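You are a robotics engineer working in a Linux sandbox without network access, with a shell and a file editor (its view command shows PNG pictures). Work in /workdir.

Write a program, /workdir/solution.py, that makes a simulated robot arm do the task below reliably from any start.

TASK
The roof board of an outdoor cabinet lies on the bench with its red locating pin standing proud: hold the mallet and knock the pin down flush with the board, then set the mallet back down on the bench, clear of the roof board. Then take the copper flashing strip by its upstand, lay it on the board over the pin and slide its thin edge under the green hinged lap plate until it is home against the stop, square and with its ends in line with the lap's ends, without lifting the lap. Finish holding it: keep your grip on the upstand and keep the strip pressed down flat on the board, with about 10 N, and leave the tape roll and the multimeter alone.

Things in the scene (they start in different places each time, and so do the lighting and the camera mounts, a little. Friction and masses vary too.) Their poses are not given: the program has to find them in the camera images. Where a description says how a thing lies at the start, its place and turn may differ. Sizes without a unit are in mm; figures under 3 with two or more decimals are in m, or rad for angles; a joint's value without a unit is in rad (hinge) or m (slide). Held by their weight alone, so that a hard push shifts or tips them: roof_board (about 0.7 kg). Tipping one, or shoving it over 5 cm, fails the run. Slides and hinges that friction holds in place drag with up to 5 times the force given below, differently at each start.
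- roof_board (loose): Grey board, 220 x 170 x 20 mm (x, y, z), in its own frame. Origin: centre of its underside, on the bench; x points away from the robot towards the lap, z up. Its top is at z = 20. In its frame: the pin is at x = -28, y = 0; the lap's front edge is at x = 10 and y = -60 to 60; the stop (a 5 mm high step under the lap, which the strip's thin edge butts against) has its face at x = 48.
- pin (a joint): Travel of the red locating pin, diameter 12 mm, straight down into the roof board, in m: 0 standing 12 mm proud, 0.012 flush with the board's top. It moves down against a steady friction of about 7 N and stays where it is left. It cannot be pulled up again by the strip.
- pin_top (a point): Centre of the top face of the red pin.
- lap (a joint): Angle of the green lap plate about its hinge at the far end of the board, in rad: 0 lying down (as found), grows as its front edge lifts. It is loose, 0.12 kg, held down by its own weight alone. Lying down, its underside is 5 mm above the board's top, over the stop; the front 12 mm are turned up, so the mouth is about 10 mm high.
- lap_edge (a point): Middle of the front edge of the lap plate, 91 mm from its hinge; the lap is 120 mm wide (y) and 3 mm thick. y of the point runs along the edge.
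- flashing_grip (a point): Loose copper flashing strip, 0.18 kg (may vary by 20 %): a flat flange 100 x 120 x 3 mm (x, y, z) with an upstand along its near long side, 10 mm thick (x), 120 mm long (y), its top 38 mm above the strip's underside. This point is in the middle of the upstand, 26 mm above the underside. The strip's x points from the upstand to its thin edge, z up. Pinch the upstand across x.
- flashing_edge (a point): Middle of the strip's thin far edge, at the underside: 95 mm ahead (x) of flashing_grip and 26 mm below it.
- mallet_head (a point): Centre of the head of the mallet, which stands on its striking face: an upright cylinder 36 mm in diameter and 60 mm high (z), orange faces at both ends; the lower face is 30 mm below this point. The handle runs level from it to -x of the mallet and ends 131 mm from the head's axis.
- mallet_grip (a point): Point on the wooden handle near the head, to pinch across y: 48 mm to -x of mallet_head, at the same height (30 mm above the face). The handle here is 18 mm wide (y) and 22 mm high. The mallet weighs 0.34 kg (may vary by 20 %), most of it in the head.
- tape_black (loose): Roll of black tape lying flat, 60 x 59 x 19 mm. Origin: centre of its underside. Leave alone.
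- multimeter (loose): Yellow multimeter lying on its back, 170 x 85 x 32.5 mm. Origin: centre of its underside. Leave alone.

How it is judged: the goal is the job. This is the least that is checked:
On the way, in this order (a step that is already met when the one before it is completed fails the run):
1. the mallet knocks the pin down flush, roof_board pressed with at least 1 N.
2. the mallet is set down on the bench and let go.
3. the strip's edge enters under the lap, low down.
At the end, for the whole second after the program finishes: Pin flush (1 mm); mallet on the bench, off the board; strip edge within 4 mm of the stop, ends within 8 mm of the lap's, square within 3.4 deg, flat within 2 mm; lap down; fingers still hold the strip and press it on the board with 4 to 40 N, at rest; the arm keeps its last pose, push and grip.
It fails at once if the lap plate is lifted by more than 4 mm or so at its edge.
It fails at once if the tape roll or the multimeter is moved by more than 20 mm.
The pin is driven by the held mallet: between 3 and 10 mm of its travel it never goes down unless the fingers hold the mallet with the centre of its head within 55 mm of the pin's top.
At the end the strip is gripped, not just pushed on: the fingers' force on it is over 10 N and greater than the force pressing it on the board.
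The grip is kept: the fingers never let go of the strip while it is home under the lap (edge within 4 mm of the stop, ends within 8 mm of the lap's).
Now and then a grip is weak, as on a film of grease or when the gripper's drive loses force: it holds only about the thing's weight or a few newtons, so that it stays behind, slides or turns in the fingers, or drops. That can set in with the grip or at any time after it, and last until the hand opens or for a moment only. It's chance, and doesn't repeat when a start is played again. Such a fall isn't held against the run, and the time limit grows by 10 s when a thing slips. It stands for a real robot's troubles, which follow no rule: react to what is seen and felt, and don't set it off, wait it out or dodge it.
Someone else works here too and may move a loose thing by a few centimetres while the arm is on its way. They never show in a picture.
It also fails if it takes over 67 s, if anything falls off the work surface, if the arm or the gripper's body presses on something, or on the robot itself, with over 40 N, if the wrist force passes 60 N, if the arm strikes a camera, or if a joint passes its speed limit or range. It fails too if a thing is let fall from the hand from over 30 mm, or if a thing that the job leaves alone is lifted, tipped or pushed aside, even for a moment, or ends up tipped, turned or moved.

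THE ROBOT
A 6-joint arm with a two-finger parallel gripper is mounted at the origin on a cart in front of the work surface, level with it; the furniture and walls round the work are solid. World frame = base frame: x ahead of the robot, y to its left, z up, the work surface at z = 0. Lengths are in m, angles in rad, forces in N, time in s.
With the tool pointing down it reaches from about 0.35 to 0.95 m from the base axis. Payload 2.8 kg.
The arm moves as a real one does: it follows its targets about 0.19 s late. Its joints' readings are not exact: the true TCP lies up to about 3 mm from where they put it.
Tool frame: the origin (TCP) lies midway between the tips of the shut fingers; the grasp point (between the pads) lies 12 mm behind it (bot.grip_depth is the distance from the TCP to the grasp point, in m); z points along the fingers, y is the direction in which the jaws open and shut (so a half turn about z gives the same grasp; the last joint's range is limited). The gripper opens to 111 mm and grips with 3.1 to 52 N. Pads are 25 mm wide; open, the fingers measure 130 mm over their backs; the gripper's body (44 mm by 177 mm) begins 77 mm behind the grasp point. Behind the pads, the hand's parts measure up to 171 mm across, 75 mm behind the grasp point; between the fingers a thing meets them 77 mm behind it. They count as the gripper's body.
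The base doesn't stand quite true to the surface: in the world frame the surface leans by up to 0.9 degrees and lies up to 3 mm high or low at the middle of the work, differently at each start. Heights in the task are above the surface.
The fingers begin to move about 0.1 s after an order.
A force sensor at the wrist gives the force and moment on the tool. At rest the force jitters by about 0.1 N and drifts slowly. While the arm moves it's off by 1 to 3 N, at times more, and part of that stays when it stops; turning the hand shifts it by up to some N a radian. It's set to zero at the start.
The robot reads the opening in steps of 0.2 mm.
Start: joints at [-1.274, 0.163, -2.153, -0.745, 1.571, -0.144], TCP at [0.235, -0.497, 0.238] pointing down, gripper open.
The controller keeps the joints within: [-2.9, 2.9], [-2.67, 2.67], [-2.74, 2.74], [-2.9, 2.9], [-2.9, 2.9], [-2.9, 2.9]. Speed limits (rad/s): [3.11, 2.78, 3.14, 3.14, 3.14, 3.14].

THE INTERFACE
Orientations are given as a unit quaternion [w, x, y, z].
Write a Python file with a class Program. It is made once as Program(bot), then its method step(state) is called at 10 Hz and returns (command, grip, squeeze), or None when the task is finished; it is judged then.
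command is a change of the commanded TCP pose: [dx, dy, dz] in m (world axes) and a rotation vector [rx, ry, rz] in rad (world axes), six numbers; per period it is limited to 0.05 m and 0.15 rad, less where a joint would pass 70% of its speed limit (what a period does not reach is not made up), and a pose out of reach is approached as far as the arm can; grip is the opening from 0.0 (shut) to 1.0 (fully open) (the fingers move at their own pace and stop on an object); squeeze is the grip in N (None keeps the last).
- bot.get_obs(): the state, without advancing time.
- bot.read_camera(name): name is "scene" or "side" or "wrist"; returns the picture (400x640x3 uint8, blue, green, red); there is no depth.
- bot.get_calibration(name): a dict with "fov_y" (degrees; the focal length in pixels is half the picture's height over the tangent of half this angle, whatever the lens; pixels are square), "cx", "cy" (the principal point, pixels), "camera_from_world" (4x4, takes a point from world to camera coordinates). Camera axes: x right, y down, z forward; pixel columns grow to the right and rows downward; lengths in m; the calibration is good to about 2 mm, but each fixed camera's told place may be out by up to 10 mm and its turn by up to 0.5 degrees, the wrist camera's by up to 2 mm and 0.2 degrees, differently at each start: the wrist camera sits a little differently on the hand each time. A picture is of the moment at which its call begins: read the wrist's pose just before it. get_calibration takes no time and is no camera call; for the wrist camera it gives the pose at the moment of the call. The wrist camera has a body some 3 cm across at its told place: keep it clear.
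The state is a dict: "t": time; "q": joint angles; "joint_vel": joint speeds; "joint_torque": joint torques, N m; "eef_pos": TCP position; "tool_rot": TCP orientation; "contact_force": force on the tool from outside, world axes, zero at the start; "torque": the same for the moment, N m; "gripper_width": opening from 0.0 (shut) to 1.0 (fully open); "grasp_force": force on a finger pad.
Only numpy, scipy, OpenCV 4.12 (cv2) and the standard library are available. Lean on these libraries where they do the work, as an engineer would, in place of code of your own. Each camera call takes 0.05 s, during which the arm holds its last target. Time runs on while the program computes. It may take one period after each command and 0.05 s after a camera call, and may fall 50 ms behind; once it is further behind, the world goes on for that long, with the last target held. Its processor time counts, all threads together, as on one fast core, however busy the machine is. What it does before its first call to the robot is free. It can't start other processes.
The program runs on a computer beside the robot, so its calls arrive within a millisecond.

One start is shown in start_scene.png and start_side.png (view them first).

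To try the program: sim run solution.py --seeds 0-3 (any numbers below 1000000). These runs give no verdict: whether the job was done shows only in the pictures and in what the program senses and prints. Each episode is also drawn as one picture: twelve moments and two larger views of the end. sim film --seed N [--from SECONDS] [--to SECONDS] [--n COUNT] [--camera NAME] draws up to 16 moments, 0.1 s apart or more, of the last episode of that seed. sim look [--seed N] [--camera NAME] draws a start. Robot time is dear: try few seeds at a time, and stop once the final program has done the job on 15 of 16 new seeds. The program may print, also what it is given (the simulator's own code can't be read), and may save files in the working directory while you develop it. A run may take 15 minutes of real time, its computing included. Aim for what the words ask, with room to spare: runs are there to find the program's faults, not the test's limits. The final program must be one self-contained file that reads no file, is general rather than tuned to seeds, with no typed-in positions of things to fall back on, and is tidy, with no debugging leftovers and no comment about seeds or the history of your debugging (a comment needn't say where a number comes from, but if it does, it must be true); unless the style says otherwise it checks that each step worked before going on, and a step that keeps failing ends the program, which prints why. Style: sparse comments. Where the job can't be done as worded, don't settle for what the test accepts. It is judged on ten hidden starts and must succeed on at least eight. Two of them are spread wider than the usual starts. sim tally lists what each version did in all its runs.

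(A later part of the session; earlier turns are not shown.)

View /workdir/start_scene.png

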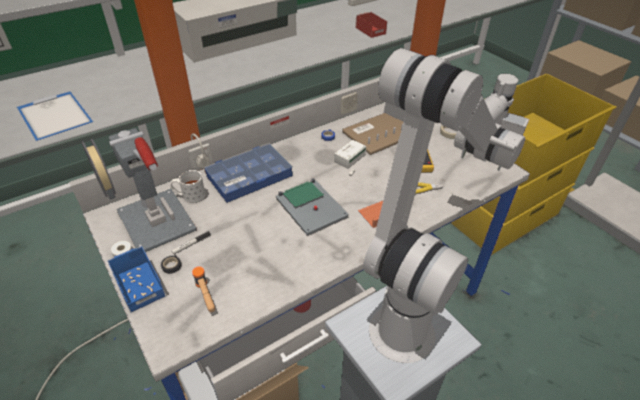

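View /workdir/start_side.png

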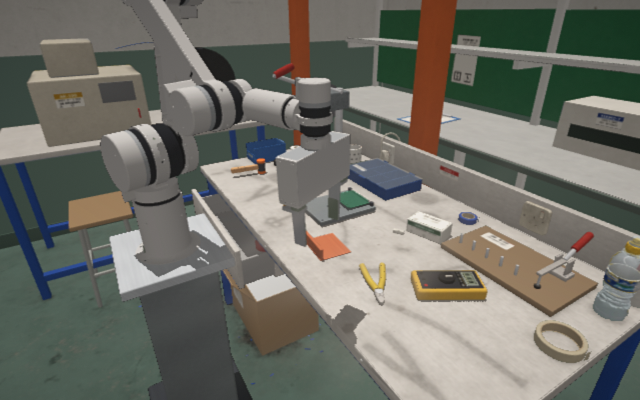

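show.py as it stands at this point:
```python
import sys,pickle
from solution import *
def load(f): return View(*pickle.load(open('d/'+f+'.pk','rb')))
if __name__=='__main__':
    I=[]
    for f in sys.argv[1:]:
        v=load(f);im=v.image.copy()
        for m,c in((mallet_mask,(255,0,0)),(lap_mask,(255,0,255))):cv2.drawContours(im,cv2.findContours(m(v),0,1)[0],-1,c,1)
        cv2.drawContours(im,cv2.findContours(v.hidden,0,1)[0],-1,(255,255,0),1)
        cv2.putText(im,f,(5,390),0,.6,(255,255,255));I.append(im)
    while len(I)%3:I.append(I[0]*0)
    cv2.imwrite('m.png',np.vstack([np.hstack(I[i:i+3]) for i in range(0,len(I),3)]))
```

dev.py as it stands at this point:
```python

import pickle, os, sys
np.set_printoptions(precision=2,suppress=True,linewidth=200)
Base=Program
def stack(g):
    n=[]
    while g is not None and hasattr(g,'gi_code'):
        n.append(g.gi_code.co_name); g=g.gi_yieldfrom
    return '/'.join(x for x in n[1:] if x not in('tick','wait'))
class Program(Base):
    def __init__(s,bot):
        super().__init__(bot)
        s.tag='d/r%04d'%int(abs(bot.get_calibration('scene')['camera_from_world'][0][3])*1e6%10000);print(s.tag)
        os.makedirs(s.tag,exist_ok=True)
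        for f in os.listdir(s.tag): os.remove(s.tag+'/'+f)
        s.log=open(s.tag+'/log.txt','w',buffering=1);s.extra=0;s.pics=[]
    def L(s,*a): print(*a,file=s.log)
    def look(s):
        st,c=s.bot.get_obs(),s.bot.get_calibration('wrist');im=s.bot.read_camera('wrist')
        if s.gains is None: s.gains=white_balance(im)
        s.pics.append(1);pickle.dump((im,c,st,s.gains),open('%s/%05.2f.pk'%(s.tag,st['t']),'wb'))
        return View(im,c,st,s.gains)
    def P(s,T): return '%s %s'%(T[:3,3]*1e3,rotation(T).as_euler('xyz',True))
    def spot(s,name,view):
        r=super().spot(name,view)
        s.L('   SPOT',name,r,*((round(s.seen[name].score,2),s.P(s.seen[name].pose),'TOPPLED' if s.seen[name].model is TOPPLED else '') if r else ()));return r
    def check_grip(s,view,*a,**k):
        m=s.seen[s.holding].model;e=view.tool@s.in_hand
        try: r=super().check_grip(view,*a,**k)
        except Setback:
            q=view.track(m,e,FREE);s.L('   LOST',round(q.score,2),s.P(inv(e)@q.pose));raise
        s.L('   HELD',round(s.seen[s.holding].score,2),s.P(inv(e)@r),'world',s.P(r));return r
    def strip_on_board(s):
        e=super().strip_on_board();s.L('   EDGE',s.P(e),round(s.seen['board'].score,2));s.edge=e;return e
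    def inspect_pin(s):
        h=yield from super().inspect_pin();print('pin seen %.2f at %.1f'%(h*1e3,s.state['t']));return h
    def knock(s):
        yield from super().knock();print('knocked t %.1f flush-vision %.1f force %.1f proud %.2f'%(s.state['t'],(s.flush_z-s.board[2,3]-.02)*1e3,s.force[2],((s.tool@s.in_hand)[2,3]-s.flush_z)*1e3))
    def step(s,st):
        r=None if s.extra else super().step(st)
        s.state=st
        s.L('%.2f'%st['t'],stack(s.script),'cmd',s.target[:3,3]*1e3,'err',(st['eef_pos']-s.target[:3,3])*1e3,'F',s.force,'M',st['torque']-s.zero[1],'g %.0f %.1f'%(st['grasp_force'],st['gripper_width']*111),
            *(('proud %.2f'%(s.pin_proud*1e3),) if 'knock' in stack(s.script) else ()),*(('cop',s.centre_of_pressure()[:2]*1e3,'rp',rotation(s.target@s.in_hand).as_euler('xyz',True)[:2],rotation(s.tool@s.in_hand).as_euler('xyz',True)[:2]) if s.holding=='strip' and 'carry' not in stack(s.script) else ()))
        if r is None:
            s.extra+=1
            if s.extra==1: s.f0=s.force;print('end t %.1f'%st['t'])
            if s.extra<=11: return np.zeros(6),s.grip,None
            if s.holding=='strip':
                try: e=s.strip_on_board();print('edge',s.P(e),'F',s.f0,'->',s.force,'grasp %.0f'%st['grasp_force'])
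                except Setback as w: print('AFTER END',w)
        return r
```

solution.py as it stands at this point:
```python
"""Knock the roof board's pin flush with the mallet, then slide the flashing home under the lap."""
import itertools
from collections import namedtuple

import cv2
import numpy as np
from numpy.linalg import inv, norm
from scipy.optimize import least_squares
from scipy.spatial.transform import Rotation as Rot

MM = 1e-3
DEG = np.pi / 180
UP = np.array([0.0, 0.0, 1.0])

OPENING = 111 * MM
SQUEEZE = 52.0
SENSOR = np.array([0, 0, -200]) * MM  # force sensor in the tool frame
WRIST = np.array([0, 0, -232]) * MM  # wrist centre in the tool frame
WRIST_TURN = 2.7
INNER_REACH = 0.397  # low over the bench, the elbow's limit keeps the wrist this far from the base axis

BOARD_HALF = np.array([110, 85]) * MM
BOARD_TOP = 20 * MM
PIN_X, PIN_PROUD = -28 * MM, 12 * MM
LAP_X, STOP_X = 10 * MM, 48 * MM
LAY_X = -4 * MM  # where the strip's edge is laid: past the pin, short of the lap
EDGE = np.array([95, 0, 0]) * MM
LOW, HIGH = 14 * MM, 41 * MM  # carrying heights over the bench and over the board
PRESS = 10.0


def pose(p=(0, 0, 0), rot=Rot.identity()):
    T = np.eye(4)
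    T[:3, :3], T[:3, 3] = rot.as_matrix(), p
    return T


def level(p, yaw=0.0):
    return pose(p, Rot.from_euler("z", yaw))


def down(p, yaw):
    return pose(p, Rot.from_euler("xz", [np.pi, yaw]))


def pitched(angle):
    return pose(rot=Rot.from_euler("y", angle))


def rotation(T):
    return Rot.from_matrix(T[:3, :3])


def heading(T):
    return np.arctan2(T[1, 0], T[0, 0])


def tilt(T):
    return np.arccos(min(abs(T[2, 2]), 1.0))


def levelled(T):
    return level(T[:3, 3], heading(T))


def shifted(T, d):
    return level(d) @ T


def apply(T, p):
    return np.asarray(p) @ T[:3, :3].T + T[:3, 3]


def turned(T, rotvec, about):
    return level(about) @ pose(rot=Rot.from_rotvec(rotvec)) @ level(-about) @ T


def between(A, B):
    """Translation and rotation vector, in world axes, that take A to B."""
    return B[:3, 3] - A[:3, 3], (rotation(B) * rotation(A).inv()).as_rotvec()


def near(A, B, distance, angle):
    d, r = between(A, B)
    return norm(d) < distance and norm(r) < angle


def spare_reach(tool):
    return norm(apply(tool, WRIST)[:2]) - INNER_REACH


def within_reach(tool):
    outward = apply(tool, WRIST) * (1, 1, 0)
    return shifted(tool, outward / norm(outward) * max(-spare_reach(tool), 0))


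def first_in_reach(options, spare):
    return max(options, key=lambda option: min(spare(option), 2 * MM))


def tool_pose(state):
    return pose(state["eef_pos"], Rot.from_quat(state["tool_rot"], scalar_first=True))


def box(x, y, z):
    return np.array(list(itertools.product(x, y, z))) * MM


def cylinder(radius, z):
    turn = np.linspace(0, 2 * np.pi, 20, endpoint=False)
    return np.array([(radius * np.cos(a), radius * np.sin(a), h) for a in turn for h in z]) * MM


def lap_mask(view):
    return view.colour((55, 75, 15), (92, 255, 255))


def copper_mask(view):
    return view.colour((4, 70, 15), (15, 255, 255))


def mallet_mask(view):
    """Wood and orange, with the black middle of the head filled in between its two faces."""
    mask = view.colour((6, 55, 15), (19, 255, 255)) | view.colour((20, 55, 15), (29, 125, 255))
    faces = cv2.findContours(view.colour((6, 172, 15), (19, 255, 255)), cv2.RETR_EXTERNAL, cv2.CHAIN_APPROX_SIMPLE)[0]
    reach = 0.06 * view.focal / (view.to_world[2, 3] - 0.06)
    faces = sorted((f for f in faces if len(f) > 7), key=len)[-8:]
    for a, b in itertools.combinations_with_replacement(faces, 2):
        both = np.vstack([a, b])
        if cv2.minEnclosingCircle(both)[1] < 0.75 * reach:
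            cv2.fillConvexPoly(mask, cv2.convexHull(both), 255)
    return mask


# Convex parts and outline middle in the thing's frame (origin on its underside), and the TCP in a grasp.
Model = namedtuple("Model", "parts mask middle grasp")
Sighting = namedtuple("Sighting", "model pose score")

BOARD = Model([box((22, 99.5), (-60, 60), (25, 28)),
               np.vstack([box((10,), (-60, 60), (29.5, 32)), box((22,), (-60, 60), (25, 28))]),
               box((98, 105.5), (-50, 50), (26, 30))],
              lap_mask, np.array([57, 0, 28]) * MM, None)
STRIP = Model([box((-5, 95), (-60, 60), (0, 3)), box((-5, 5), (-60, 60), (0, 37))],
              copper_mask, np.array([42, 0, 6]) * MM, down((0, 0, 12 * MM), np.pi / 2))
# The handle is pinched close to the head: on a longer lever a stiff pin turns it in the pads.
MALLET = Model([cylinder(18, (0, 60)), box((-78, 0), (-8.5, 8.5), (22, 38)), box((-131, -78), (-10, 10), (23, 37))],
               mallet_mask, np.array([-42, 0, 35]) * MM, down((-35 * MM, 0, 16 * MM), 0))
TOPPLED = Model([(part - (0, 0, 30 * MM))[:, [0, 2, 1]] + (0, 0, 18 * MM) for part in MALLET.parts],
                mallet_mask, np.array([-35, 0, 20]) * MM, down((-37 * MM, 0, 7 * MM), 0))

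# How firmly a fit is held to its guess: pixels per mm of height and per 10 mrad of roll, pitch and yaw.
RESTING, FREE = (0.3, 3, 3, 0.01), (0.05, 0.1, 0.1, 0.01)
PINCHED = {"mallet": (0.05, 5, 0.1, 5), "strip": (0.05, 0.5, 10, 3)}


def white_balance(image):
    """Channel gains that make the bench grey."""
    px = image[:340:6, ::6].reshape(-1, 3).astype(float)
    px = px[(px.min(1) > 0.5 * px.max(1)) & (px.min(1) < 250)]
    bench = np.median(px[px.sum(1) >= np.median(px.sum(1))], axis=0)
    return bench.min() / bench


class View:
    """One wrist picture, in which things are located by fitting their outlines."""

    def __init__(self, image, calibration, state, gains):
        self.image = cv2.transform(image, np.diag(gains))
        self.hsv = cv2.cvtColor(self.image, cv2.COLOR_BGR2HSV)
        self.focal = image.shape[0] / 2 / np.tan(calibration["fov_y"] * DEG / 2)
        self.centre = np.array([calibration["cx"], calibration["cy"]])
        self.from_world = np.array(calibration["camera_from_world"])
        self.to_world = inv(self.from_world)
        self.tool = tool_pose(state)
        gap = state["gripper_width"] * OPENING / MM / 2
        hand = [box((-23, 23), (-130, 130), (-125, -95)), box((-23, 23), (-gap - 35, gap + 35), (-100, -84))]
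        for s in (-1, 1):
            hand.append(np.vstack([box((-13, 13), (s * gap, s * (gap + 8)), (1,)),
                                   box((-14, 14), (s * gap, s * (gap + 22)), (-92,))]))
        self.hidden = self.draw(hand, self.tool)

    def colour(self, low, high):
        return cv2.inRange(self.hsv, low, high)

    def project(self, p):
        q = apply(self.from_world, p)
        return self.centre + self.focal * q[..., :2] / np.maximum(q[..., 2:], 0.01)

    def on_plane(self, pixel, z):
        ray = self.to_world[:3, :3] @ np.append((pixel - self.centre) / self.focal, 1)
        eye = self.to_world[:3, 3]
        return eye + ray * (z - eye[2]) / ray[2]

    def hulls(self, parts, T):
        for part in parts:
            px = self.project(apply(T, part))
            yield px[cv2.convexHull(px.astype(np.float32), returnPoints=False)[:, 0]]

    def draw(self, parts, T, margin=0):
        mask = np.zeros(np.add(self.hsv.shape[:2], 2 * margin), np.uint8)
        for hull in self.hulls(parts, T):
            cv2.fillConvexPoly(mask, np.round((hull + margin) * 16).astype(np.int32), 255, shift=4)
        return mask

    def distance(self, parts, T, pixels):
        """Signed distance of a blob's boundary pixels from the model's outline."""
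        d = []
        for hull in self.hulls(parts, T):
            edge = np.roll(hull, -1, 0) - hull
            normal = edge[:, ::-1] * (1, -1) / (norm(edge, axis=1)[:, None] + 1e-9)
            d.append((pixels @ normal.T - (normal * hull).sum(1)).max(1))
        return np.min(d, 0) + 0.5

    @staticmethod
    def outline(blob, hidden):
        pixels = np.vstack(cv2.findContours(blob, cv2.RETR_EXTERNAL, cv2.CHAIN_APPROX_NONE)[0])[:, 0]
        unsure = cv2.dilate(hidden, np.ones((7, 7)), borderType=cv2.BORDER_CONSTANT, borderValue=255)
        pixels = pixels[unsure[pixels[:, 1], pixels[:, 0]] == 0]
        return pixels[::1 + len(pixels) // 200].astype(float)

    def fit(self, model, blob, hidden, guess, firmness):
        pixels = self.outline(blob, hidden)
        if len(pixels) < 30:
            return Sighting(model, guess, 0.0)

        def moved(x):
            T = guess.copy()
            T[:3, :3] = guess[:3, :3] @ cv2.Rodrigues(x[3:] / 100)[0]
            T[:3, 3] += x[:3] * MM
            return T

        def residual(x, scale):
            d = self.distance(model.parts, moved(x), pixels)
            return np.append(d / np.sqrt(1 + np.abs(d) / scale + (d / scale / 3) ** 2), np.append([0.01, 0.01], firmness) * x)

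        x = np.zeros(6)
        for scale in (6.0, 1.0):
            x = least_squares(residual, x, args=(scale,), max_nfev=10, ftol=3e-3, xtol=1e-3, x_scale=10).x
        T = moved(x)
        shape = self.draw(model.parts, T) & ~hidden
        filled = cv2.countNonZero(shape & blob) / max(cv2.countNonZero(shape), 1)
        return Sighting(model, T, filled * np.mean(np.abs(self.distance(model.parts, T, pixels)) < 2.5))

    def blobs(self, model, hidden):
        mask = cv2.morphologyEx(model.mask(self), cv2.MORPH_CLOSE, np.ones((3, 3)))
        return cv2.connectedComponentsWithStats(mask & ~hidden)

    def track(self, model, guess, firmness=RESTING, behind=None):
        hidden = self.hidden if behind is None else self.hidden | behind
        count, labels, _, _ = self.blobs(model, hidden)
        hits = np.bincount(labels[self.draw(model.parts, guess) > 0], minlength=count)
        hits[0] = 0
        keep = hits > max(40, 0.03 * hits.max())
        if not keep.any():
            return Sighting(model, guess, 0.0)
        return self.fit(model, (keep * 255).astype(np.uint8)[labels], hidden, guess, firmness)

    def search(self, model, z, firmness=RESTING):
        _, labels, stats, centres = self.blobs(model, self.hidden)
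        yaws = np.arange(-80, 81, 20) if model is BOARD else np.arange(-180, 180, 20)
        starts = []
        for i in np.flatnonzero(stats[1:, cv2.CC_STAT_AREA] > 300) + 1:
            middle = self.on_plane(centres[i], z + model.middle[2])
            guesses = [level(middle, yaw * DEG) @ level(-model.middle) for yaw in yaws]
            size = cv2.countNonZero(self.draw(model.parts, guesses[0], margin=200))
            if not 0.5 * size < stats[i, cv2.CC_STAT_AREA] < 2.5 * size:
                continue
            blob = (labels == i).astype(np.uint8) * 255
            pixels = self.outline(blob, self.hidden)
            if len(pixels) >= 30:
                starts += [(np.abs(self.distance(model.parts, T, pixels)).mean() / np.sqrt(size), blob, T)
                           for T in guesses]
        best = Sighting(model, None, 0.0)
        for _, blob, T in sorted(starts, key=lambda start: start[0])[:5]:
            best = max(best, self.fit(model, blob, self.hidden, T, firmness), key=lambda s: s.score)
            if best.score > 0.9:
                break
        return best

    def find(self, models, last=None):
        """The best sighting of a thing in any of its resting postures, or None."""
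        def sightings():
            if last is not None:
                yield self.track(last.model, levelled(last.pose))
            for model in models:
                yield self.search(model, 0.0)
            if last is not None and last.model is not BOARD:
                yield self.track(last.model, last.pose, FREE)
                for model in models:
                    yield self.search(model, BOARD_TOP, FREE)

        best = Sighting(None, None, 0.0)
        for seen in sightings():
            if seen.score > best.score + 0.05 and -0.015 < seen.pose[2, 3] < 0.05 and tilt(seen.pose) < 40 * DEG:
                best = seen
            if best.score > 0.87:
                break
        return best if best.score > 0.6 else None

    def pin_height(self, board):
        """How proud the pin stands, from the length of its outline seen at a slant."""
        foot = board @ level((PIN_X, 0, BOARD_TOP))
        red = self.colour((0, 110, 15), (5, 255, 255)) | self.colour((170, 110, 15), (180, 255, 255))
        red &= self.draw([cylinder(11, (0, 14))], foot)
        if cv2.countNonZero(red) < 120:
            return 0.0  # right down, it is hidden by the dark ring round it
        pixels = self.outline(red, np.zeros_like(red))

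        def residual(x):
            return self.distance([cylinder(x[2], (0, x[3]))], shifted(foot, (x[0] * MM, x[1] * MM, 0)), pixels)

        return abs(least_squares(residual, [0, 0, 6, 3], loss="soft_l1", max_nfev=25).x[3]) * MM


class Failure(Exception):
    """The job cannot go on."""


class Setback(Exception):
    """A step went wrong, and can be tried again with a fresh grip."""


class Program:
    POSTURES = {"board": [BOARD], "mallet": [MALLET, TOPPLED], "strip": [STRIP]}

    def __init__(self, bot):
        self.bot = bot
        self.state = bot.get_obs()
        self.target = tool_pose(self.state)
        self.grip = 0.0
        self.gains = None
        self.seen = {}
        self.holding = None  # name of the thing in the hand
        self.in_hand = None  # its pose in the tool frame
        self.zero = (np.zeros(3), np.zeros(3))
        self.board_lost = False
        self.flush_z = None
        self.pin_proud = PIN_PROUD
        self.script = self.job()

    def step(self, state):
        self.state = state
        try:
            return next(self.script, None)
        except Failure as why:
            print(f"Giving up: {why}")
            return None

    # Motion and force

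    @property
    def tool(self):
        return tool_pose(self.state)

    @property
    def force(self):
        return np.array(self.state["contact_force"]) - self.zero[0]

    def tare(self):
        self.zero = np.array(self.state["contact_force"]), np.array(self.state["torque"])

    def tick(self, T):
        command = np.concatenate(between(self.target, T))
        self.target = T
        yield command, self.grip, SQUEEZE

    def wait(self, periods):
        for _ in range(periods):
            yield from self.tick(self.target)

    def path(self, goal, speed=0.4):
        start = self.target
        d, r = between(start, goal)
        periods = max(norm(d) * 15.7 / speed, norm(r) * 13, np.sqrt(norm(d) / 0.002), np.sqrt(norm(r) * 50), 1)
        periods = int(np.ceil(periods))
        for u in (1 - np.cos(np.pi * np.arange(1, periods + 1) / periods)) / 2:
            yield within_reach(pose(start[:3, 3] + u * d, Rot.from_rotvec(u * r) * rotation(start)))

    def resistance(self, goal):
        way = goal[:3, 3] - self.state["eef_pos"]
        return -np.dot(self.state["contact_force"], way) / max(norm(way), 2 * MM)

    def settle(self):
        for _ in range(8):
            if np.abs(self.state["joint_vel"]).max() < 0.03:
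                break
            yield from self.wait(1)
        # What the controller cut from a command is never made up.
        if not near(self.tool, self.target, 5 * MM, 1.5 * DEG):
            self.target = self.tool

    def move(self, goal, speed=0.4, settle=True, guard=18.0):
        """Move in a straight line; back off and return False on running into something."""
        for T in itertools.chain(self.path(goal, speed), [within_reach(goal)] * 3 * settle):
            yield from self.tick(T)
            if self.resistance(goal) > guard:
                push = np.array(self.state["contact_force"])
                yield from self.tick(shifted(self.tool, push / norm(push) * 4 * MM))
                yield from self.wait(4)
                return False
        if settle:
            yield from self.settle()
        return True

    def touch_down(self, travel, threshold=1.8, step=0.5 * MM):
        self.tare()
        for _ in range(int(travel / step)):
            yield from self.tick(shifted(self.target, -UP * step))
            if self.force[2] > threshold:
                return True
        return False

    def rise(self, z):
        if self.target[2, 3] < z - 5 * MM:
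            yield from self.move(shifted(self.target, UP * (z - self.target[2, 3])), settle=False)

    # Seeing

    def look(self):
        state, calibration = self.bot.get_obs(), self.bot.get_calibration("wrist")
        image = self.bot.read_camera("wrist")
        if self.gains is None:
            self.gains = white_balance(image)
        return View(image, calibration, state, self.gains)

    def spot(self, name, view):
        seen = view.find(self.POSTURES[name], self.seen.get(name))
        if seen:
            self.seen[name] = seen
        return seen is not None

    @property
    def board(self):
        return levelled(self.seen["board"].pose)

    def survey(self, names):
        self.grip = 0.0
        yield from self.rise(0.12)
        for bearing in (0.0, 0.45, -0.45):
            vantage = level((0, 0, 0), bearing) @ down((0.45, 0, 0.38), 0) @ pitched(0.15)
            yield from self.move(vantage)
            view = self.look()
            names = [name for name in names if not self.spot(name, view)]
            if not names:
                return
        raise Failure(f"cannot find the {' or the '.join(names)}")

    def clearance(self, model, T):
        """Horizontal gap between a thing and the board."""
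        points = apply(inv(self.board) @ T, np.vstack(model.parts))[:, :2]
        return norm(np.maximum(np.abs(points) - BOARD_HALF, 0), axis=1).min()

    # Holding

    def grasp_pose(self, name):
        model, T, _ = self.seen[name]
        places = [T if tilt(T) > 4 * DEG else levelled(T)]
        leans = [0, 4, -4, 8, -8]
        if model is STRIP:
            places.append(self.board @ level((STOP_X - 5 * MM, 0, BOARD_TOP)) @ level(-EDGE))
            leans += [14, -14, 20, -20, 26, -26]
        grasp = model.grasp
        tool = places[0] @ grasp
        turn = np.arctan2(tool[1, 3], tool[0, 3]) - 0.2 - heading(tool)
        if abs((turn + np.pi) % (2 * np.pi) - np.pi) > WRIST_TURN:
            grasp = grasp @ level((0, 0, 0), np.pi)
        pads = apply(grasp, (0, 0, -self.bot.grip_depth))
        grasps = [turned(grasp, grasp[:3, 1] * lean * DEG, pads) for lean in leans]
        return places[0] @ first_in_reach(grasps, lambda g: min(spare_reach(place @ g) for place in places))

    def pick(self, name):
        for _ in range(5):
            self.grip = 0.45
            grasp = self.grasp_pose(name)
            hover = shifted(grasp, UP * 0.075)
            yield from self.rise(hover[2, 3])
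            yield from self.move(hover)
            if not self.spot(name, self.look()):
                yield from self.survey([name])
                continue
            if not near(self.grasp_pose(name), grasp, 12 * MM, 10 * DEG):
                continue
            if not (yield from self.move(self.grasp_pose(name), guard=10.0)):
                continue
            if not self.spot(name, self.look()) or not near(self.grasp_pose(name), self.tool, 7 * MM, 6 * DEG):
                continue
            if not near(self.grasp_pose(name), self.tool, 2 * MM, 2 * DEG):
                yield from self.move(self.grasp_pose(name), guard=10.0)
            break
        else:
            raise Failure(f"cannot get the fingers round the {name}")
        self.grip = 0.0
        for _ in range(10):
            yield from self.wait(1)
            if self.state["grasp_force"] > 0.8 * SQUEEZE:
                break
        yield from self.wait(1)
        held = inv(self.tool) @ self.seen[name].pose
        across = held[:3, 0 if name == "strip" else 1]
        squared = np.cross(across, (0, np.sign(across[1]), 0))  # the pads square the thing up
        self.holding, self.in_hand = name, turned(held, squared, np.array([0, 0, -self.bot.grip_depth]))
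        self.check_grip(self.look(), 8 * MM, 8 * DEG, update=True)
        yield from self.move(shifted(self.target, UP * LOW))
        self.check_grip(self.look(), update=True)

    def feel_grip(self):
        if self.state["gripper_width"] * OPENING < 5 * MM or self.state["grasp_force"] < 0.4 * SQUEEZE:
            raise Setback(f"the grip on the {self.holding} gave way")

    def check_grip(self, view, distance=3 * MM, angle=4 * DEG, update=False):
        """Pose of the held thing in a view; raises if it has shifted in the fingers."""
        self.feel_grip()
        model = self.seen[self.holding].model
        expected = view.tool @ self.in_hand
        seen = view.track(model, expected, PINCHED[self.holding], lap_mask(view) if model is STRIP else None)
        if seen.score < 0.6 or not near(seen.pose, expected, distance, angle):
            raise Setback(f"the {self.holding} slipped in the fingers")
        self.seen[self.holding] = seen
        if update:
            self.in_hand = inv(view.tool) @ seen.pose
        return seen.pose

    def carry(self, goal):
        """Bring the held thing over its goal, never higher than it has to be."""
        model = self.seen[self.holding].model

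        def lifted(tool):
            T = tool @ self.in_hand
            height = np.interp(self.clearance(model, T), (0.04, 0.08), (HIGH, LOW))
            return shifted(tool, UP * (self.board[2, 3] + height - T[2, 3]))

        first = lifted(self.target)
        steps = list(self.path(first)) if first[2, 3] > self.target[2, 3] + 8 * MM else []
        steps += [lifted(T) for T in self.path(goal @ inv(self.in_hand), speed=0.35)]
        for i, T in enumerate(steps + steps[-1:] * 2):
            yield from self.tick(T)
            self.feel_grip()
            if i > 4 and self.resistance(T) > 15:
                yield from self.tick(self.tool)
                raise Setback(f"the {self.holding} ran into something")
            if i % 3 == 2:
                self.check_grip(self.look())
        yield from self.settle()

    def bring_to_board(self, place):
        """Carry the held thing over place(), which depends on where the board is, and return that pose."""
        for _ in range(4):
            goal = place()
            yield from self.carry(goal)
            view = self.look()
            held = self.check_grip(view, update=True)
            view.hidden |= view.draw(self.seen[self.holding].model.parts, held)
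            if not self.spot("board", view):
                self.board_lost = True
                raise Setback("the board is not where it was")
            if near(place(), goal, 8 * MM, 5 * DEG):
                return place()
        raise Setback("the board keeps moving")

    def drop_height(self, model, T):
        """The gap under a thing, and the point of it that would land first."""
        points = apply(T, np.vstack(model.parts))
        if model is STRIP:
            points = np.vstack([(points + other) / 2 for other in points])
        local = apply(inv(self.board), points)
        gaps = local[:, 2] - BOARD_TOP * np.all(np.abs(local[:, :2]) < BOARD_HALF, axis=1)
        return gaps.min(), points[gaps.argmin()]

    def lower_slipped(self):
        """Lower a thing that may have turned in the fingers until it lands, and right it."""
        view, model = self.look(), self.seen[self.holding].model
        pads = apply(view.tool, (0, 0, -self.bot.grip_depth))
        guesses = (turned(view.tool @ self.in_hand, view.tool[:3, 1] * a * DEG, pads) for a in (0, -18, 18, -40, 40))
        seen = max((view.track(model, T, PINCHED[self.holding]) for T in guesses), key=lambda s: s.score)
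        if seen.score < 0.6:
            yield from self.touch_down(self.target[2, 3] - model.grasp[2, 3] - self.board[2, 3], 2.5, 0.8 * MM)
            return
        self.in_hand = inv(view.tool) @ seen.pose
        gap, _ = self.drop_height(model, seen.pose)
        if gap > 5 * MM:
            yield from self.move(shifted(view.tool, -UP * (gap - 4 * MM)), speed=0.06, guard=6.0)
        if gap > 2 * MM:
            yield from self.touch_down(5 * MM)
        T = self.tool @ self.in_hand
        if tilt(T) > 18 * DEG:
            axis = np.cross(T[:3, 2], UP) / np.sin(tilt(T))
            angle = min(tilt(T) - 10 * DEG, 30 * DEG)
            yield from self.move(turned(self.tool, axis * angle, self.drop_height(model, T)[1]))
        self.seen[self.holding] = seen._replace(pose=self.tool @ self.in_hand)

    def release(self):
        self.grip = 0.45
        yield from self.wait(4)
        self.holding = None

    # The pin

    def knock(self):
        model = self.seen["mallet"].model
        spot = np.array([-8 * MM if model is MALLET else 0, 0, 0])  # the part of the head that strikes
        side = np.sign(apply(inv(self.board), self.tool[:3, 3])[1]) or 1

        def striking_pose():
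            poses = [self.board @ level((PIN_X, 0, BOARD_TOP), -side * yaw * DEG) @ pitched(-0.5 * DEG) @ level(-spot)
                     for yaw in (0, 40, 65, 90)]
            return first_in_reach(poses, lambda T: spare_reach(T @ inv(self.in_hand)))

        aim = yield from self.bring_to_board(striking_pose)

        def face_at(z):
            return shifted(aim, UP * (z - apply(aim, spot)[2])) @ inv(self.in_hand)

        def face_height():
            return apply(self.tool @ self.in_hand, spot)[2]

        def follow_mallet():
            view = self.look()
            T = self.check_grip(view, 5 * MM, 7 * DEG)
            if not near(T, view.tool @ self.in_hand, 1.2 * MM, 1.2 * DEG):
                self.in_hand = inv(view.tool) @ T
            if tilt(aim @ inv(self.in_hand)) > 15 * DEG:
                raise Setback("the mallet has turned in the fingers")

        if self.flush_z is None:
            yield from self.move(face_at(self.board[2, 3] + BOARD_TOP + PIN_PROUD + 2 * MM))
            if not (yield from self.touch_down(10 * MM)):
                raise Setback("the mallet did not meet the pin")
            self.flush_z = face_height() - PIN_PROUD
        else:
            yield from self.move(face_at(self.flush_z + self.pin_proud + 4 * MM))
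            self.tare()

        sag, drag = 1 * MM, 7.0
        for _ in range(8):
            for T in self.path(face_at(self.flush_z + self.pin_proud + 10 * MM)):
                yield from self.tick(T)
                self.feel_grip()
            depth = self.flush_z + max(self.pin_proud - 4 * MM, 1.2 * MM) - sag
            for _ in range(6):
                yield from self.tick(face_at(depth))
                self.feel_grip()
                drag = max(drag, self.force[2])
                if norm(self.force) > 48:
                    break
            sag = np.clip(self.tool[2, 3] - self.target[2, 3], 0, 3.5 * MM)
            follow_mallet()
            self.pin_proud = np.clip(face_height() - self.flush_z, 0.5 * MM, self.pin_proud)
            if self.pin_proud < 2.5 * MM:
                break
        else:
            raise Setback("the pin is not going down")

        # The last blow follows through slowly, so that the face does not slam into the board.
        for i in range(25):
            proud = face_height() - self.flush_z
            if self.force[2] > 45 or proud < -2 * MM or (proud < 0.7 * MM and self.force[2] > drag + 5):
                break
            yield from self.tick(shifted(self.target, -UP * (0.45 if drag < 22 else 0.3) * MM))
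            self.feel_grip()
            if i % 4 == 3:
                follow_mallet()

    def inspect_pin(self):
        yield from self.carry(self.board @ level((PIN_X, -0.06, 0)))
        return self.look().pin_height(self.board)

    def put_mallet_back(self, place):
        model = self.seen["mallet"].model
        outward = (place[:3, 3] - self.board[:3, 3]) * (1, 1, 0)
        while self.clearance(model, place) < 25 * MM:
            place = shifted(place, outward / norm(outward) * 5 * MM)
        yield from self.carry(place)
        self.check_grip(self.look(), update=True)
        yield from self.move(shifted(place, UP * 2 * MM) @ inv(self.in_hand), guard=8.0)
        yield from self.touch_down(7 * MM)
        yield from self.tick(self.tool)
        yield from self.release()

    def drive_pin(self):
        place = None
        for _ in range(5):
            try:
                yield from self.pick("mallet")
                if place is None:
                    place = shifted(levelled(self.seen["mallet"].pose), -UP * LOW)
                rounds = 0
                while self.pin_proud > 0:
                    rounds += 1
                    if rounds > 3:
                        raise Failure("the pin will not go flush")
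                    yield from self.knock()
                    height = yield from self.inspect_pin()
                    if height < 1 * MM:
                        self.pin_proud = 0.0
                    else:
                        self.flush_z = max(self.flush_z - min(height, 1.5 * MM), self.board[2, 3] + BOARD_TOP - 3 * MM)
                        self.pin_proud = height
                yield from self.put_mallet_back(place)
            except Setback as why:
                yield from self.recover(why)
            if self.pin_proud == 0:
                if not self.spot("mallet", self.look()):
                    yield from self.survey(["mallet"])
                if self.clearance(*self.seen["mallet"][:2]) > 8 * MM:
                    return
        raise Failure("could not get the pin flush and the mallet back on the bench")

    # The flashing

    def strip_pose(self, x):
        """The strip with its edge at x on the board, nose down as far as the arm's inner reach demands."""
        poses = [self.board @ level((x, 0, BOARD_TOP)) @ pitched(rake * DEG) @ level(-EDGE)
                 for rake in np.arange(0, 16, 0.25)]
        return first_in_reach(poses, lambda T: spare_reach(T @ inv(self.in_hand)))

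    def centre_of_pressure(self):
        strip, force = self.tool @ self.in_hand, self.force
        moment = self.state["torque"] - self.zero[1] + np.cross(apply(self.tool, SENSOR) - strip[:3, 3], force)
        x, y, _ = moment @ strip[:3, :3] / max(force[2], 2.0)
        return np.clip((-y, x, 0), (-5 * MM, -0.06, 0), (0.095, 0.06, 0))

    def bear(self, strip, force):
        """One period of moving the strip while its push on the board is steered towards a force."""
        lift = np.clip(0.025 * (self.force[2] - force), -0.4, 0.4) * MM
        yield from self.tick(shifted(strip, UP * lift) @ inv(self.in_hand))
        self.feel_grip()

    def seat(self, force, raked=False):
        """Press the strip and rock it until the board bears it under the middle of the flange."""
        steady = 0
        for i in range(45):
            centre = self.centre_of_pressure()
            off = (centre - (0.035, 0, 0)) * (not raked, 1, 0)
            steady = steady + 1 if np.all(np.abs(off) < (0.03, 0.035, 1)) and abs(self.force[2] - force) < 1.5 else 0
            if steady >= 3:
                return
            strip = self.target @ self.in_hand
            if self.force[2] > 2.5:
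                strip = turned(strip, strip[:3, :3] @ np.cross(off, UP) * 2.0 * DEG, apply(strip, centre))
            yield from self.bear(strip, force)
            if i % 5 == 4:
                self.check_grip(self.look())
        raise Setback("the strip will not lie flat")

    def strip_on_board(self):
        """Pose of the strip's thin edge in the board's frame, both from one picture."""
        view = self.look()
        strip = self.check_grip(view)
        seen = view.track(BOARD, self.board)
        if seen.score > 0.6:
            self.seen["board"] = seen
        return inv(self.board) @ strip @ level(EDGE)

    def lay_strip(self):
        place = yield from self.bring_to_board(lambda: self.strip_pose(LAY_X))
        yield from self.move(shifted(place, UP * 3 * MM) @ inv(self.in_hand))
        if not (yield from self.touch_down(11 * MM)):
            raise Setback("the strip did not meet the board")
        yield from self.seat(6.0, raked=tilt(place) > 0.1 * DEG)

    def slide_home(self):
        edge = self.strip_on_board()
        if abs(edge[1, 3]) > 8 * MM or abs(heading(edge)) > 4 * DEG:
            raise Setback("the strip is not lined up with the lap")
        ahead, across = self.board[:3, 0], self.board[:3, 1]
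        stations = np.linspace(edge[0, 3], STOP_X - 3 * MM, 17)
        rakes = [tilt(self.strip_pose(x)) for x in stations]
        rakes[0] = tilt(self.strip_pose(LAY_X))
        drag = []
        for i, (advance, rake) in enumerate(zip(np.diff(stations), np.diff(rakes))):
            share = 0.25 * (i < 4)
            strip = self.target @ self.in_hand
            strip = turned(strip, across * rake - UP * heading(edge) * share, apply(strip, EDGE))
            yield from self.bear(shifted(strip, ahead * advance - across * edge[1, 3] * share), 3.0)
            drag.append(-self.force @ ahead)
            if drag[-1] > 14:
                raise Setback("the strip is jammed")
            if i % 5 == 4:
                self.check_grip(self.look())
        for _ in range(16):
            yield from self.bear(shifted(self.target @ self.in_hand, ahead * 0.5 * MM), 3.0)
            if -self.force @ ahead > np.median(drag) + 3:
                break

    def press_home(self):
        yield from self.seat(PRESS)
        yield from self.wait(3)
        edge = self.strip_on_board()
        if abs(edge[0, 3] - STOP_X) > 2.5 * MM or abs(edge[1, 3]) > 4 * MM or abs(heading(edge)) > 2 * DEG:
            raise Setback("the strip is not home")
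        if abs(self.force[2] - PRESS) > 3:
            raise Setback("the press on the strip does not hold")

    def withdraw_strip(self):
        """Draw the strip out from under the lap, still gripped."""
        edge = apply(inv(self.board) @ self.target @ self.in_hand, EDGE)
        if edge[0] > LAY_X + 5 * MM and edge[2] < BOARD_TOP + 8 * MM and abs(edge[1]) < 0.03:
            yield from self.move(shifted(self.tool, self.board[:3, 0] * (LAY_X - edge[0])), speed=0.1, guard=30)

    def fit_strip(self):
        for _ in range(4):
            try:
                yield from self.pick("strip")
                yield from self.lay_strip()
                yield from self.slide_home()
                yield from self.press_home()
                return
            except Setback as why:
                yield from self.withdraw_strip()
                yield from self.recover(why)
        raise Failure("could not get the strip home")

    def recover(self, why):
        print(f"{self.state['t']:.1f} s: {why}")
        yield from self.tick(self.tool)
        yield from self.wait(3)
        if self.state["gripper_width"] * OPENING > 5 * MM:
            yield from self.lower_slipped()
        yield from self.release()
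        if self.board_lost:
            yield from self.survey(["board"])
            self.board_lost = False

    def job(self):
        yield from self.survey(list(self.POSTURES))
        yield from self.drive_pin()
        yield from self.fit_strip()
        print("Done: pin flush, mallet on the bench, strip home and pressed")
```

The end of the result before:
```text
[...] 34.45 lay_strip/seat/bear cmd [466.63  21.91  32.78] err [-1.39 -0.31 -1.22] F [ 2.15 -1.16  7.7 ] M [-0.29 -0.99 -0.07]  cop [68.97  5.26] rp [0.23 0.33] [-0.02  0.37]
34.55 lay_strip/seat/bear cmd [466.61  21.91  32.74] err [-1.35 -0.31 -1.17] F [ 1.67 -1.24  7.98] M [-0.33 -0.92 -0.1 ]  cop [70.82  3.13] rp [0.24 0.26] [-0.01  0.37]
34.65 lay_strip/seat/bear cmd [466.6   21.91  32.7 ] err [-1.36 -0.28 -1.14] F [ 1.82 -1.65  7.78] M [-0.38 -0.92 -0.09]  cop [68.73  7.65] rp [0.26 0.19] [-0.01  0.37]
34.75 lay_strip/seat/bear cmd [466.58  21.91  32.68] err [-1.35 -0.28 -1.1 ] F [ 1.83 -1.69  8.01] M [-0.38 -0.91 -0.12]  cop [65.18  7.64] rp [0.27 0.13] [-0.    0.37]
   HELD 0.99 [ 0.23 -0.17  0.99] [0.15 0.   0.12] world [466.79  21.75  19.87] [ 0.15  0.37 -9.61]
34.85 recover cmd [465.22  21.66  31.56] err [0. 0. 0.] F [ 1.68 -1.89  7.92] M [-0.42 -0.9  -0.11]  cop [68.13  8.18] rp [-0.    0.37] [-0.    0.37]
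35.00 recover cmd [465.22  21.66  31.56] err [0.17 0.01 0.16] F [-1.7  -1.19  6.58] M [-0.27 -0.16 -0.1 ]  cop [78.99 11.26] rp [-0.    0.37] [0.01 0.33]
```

```bash
cd /workdir; ls d/r9513 | tail -8; cat > t7.py <<'E'
from show import *
I=[]
for f in sys.argv[1:]:
    v=load(f);im=v.image.copy()
    for m,c in((copper_mask,(255,0,0)),(lap_mask,(255,0,255))):cv2.drawContours(im,cv2.findContours(m(v),0,1)[0],-1,c,1)
    cv2.drawContours(im,cv2.findContours(v.hidden,0,1)[0],-1,(255,255,0),1);I.append(cv2.resize(im,None,fx=1.5,fy=1.5))
cv2.imwrite('m.png',np.vstack([np.hstack(I[i:i+2]) for i in range(0,len(I),2)]))
E
python3 t7.py r9513/26.70 r9513/33.40 r9513/34.70 r9513/38.00
```

View /workdir/m.png

```text
32.30.pk
32.85.pk
33.40.pk
33.95.pk
34.70.pk
36.25.pk
38.00.pk
log.txt
```

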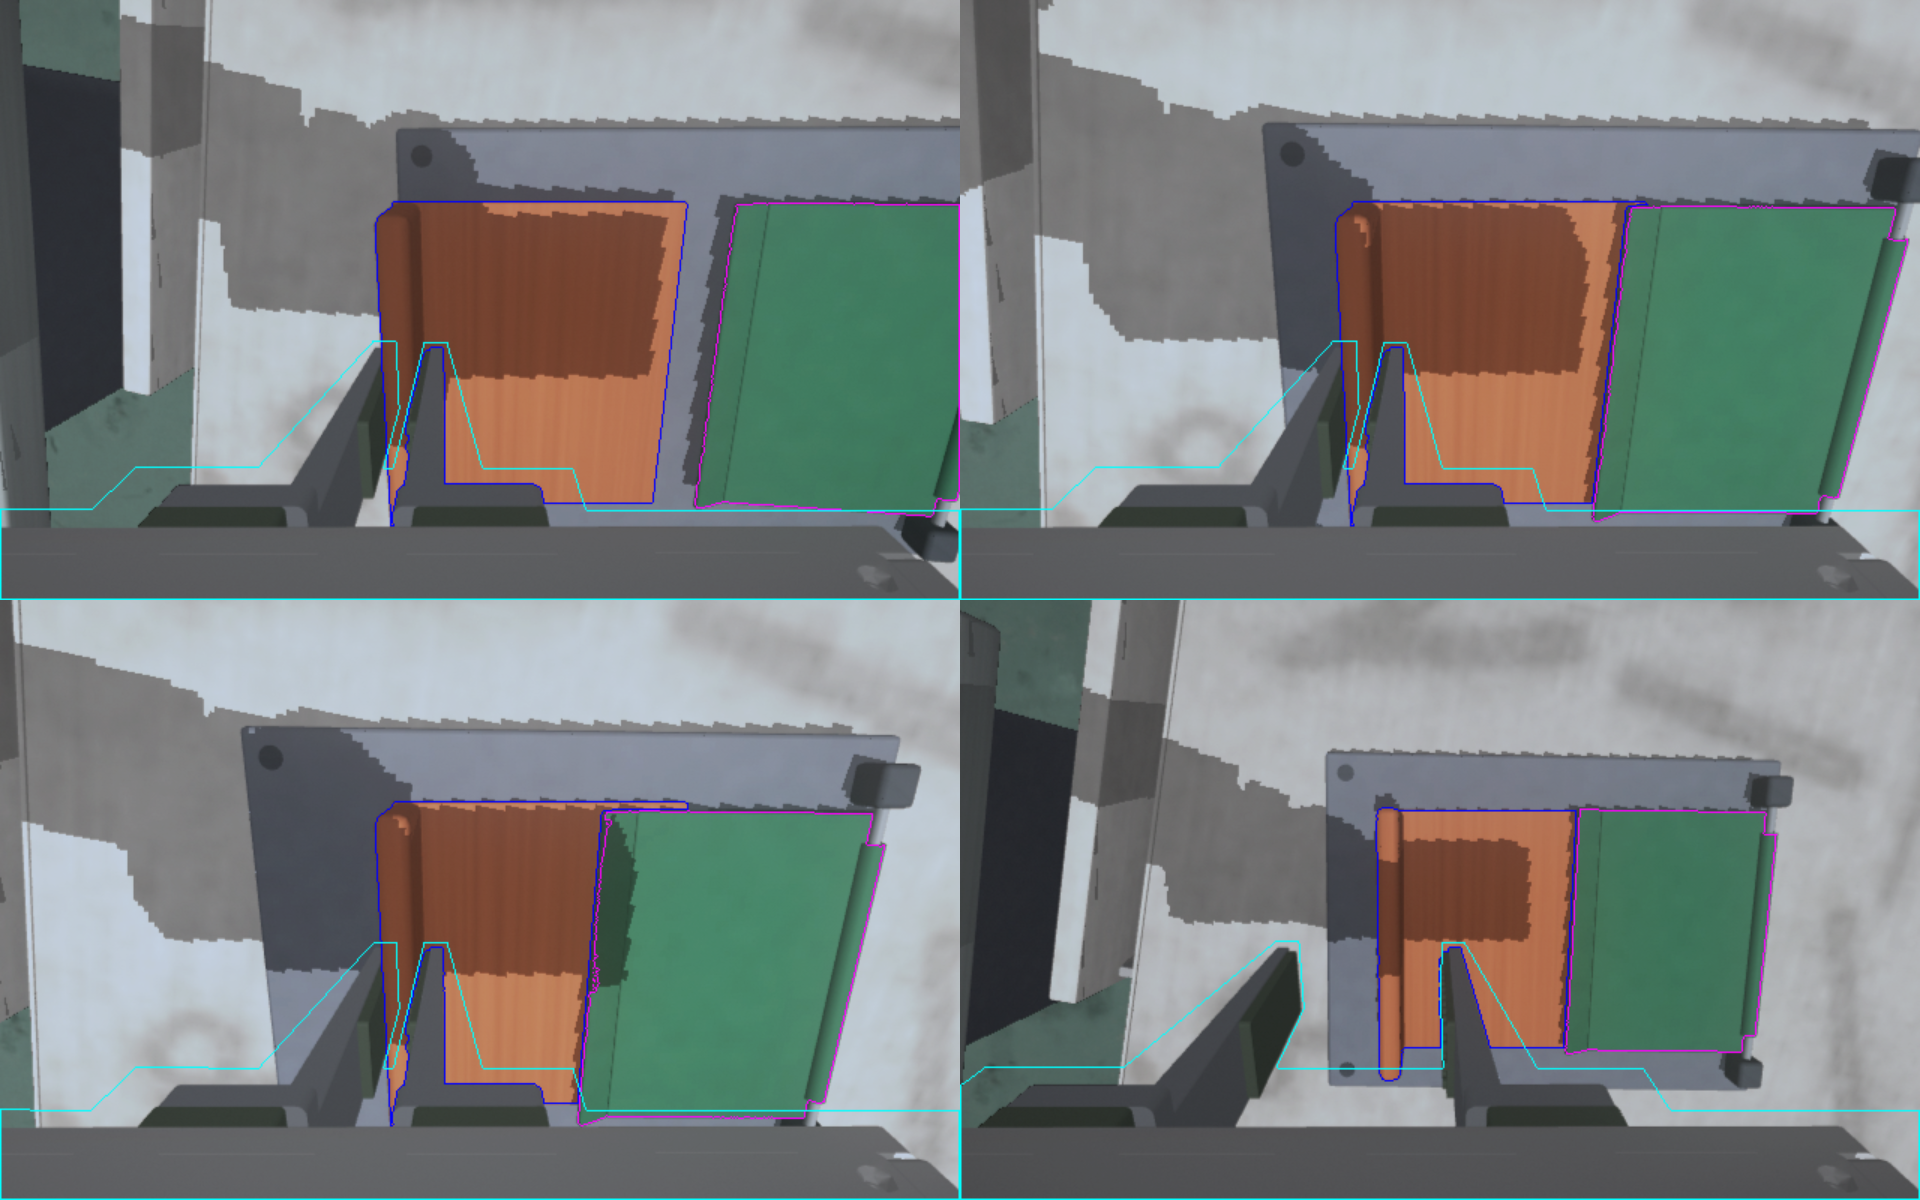

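```bash
cd /workdir; python3 - <<'E'
from show import *
v=load('r9513/34.70')
for p in [(430,200),(412,170),(405,200),(400,230),(300,110),(200,110),(500,100)]:print(p,v.hsv[p[1],p[0]])
for f in ['r2750/28.20','r2750/09.55']:
  v=load(f);h=v.hsv[:340].reshape(-1,3);h=h[(h[:,0]>50)&(h[:,0]<115)&(h[:,1]>25)]
  print(np.histogram2d(h[:,0],h[:,1],[range(50,120,5),range(20,180,15)])[0].astype(int))
E
cat > e4.py <<'E'
exec(open('ed.py').read())
rep("PRESS = 10.0\n","RAKE = 2.0 * DEG  # the strip slides in nose down, on its springy edge\nPRESS = 10.0\n")
rep("(55, 75, 15), (92, 255, 255)","(55, 60, 15), (93, 255, 255)")
rep('''PINCHED = {"mallet": (0.05, 5, 0.1, 5), "strip": (0.05, 0.5, 10, 3)}
''','''PINCHED = {"mallet": (0.05, 5, 0.1, 5), "strip": (0.05, 0.5, 10, 3)}
LAID = (10, 20, 20, 1)
''')
rep("filled * np.mean(np.abs(self.distance(model.parts, T, pixels)) < 2.5))","filled * np.mean(np.exp(-(self.distance(model.parts, T, pixels) / 3) ** 2)))")
sub("    def find(self","    def pin_height",'''    def sightings(self, models, last):
        """Candidate fits of a thing, the likeliest first."""
        if last is not None:
            yield self.track(last.model, levelled(last.pose))
        for model in models:
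            yield self.search(model, 0.0)
        if last is not None and last.model is not BOARD:
            for model in models:
                yield self.search(model, BOARD_TOP)
            yield self.track(last.model, last.pose, FREE)
            for model in models:
                yield self.search(model, BOARD_TOP, FREE)

''')
sub("    def spot(self","    @property\n    def board",'''    def spot(self, name, view):
        best = Sighting(None, None, 0.0)
        for seen in view.sightings(self.POSTURES[name], self.seen.get(name)):
            if seen.score > best.score + 0.03 and self.plausible(seen):
                best = seen
            if best.score > 0.9:
                break
        if best.score > 0.6:
            self.seen[name] = best
        return best.score > 0.6

    def plausible(self, seen):
        if seen.model is BOARD or "board" not in self.seen:
            return abs(seen.pose[2, 3]) < 15 * MM
        return -12 * MM < self.drop_height(seen.model, seen.pose)[0] < 16 * MM and tilt(seen.pose) < 40 * DEG

''')
sub("    def strip_pose","    def recover",'''    def strip_pose(self, x, rake=RAKE):
        """The strip with its edge at x on the board, more nose down where the arm's inner reach demands it."""
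        poses = [self.board @ level((x, 0, BOARD_TOP)) @ pitched(rake + more) @ level(-EDGE)
                 for more in np.arange(0, 14, 0.1) * DEG]
        return first_in_reach(poses, lambda T: spare_reach(T @ inv(self.in_hand)))

    def centre_of_pressure(self):
        strip, force = self.tool @ self.in_hand, self.force
        moment = self.state["torque"] - self.zero[1] + np.cross(apply(self.tool, SENSOR) - strip[:3, 3], force)
        x, y, _ = moment @ strip[:3, :3] / max(force[2], 2.0)
        return np.clip((-y, x, 0), (-5 * MM, -0.06, 0), (0.095, 0.06, 0))

    def nudge(self, shift=(0, 0, 0), turn=(0, 0, 0), about=EDGE):
        """One period's move of the laid strip, in the board's axes."""
        axes = self.board[:3, :3]
        pivot = apply(self.target @ self.in_hand, about)
        yield from self.tick(shifted(turned(self.target, axes @ turn, pivot), axes @ shift))
        self.feel_grip()
        if apply(self.tool @ self.in_hand, (0, 0, 0))[2] < self.deck_z - 4.5 * MM:
            raise Setback("the fingers slid down the upstand")

    def strip_on_board(self):
        """Pose of the laid strip's thin edge in the board's frame, both from one picture."""
        view = self.look()
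        lap = cv2.dilate(lap_mask(view), np.ones((7, 7)))
        strip, board = view.track(STRIP, view.tool @ self.in_hand, LAID, lap), view.track(BOARD, self.board)
        if min(strip.score, board.score) < 0.6:
            raise Setback("cannot see the strip and the lap")
        self.seen.update(strip=strip, board=board)
        return inv(self.board) @ strip.pose @ level(EDGE)

    def lay_strip(self):
        place = yield from self.bring_to_board(lambda: self.strip_pose(LAY_X))
        yield from self.move(shifted(place, UP * 2.5 * MM) @ inv(self.in_hand))
        if not (yield from self.touch_down(11 * MM, threshold=1.3)):
            raise Setback("the strip did not meet the board")
        self.deck_z = apply(self.tool @ self.in_hand, EDGE)[2]
        # Roll until the edge bears along its length and not on one corner.
        for _ in range(25):
            if self.force[2] < 3.5:
                yield from self.nudge(shift=-UP * 0.15 * MM)
                continue
            centre = self.centre_of_pressure()
            if abs(centre[1]) < 0.03:
                break
            yield from self.nudge(turn=(np.sign(centre[1]) * 0.12 * DEG, 0, 0), about=centre)
        roll = between(self.target, self.tool)[1] @ self.board[:3, 0]
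        yield from self.nudge(turn=(0.5 * roll, 0, 0), about=self.centre_of_pressure())

    def glide(self, edge, x, step=3.5 * MM):
        """Slide the strip's edge from where it was seen to x, lining it up on the way. Returns the drag."""
        stations = np.linspace(edge[0, 3], x, int(abs(x - edge[0, 3]) / step) + 5)
        drag = []
        for i, (start, end) in enumerate(zip(stations, stations[1:])):
            share = 0.25 * (i < 4)
            rake = tilt(self.strip_pose(end)) - (self.target @ self.in_hand)[2, 0] * -1
            ease = 0.15 * MM * (self.force[2] > 10)
            yield from self.nudge((end - start, -edge[1, 3] * share, ease),
                                  (0, np.clip(rake, -0.8 * DEG, 0.8 * DEG), -heading(edge) * share))
            drag.append(-self.force @ self.board[:3, 0])
            if drag[-1] > 18:
                raise Setback("the strip is jammed")
        return np.median(drag)

    def slide_home(self):
        edge = self.strip_on_board()
        if abs(edge[1, 3]) > 15 * MM or abs(heading(edge)) > 8 * DEG:
            raise Setback("the strip is not lined up with the lap")
        yield from self.glide(edge, STOP_X - 12 * MM)
        yield from self.wait(2)
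        drag = yield from self.glide(self.strip_on_board(), STOP_X - 2 * MM, step=2 * MM)
        for _ in range(12):
            yield from self.nudge(shift=(0.5 * MM, 0, 0))
            if -self.force @ self.board[:3, 0] > drag + 3:
                break

    def press_home(self):
        # Slowly and one way only: the joints stick, so that turning back jolts the force.
        for _ in range(50):
            rake = -(self.target @ self.in_hand)[2, 0]
            if self.force[2] > 4 and self.centre_of_pressure()[0] < 0.06 or rake < -2 * DEG:
                break
            yield from self.nudge(shift=-UP * 0.05 * MM * (self.force[2] < 2),
                                  turn=(0, -(0.2 if rake > 1.2 * DEG else 0.07) * DEG, 0))
        yield from self.wait(4)
        steady = 0
        for _ in range(70):
            error = self.force[2] - PRESS
            steady = steady + 1 if abs(error) < 2.5 else 0
            if steady > 6:
                break
            yield from self.nudge(shift=UP * np.sign(error) * 0.07 * MM * (steady == 0))
        edge = self.strip_on_board()
        if abs(edge[0, 3] - STOP_X) > 2.5 * MM or abs(edge[1, 3]) > 4 * MM or abs(heading(edge)) > 2 * DEG:
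            raise Setback("the strip is not home")
        if abs(self.force[2] - PRESS) > 4:
            raise Setback("the press on the strip does not hold")

    def regrip_strip(self):
        raise Failure("regrip")

    def fit_strip(self):
        for _ in range(4):
            try:
                yield from self.pick("strip")
                yield from self.lay_strip()
                break
            except Setback as why:
                yield from self.recover(why)
        else:
            raise Failure("could not lay the strip on the board")
        for _ in range(4):
            try:
                yield from self.slide_home()
                yield from self.press_home()
                return
            except Setback as why:
                print(f"{self.state['t']:.1f} s: {why}")
                yield from self.regrip_strip()
        raise Failure("could not get the strip home")

''')
rep("        self.flush_z = None\n","        self.flush_z = self.deck_z = None  # the board's top, as felt with the mallet and with the strip\n")
open('solution.py','w').write(s)
s=open('dev.py').read()
rep("        s.state=st\n","        s.state=st\n        pickle.dump((st,s.target,stack(s.script),s.force),s.raw);s.raw.flush()\n")
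rep("s.extra=0;","s.extra=0;s.raw=open(s.tag+'/raw.bin','wb');")
rep("'->',s.force,","'->',s.force,'cop',s.centre_of_pressure()[:2]*1e3,")
open('dev.py','w').write(s)
E
python3 e4.py;  cat solution.py dev.py > run.py; sim run run.py --seeds 1-2
```

```text
(430, 200) [ 76 113 135]
(412, 170) [73 82 75]
(405, 200) [73 87 73]
(400, 230) [70 83 74]
(300, 110) [111  33 155]
(200, 110) [113  34  89]
(500, 100) [109  40 158]
[[   30     9     0     0     0     0     0     0     0     0]
 [   15    27     0     0     0     0     0     0     0     0]
 [  682   397     0     0     0     0     0     0     0     0]
 [  214    85     0     0     0     0     0     0     0     0]
 [   64    26    15     9    16     0    57   644     0     0]
 [   34    33    15    12    64   148  2162 26042     5     0]
 [    6    65    82    33    33    11     0     0     0     0]
 [    2    43    15     6     0     0     0     0     0     0]
 [   71    86     5     0     0     0     0     0     0     0]
 [ 2864  1924     0     0     0     0     0     0     0     0]
 [ 7737 12623     8     0     0     0     0     0     0     0]
 [ 1612   220    30     4     0     0     0     0     0     0]
 [   86   388    49     0     0     0     0     0     0     0]]
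seed 1: ran (37.05 s)
  peaks (forces smoothed over 0.04 s; joint_speed as a share of its limit): {'wrist_N': 21.29, 'joint_speed': 0.56}
  printed:
    d/r9513
    knocked t 13.4 flush-vision 0.0 force 18.9 proud 0.28
    pin seen 0.00 at 14.9
    34.5 s: the strip is not home
    Giving up: regrip
    end t 34.5
    edge [46.64  5.17 22.55] [0.05 0.09 0.28] F [-1.54 -0.96  7.81] -> [-1.48 -1.03  7.88] cop [ -4.73 -37.65] grasp 52
seed 2: ran (43.04 s, 0.19 s of it while the program computed)
  peaks (forces smoothed over 0.04 s; joint_speed as a share of its limit): {'wrist_N': 28.04, 'joint_speed': 0.54}; upsets: ['mallet was moved 19 mm at 3.8 s']
  printed:
    d/r2750
    knocked t 14.9 flush-vision -1.2 force 20.8 proud 0.12
    pin seen 0.00 at 16.4
    Done: pin flush, mallet on the bench, strip home and pressed
    end t 40.5
    edge [48.35  2.7  18.09] [0.21 0.92 0.01] F [-8.57  1.08  8.26] -> [-8.58  0.8   8.08] cop [95.   10.53] grasp 52
seed 1 drawn, picture: /workdir/pics/film_15_1.png
seed 2 drawn, picture: /workdir/pics/film_15_2.png
2 run
Traceback (most recent call last):
  File "<stdin>", line 5, in <module>
  File "/workdir/show.py", line 3, in load
    def load(f): return View(*pickle.load(open('d/'+f+'.pk','rb')))
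                                          ~~~~^^^^^^^^^^^^^^^^^^^
FileNotFoundError: [Errno 2] No such file or directory: 'd/r2750/09.55.pk'
```

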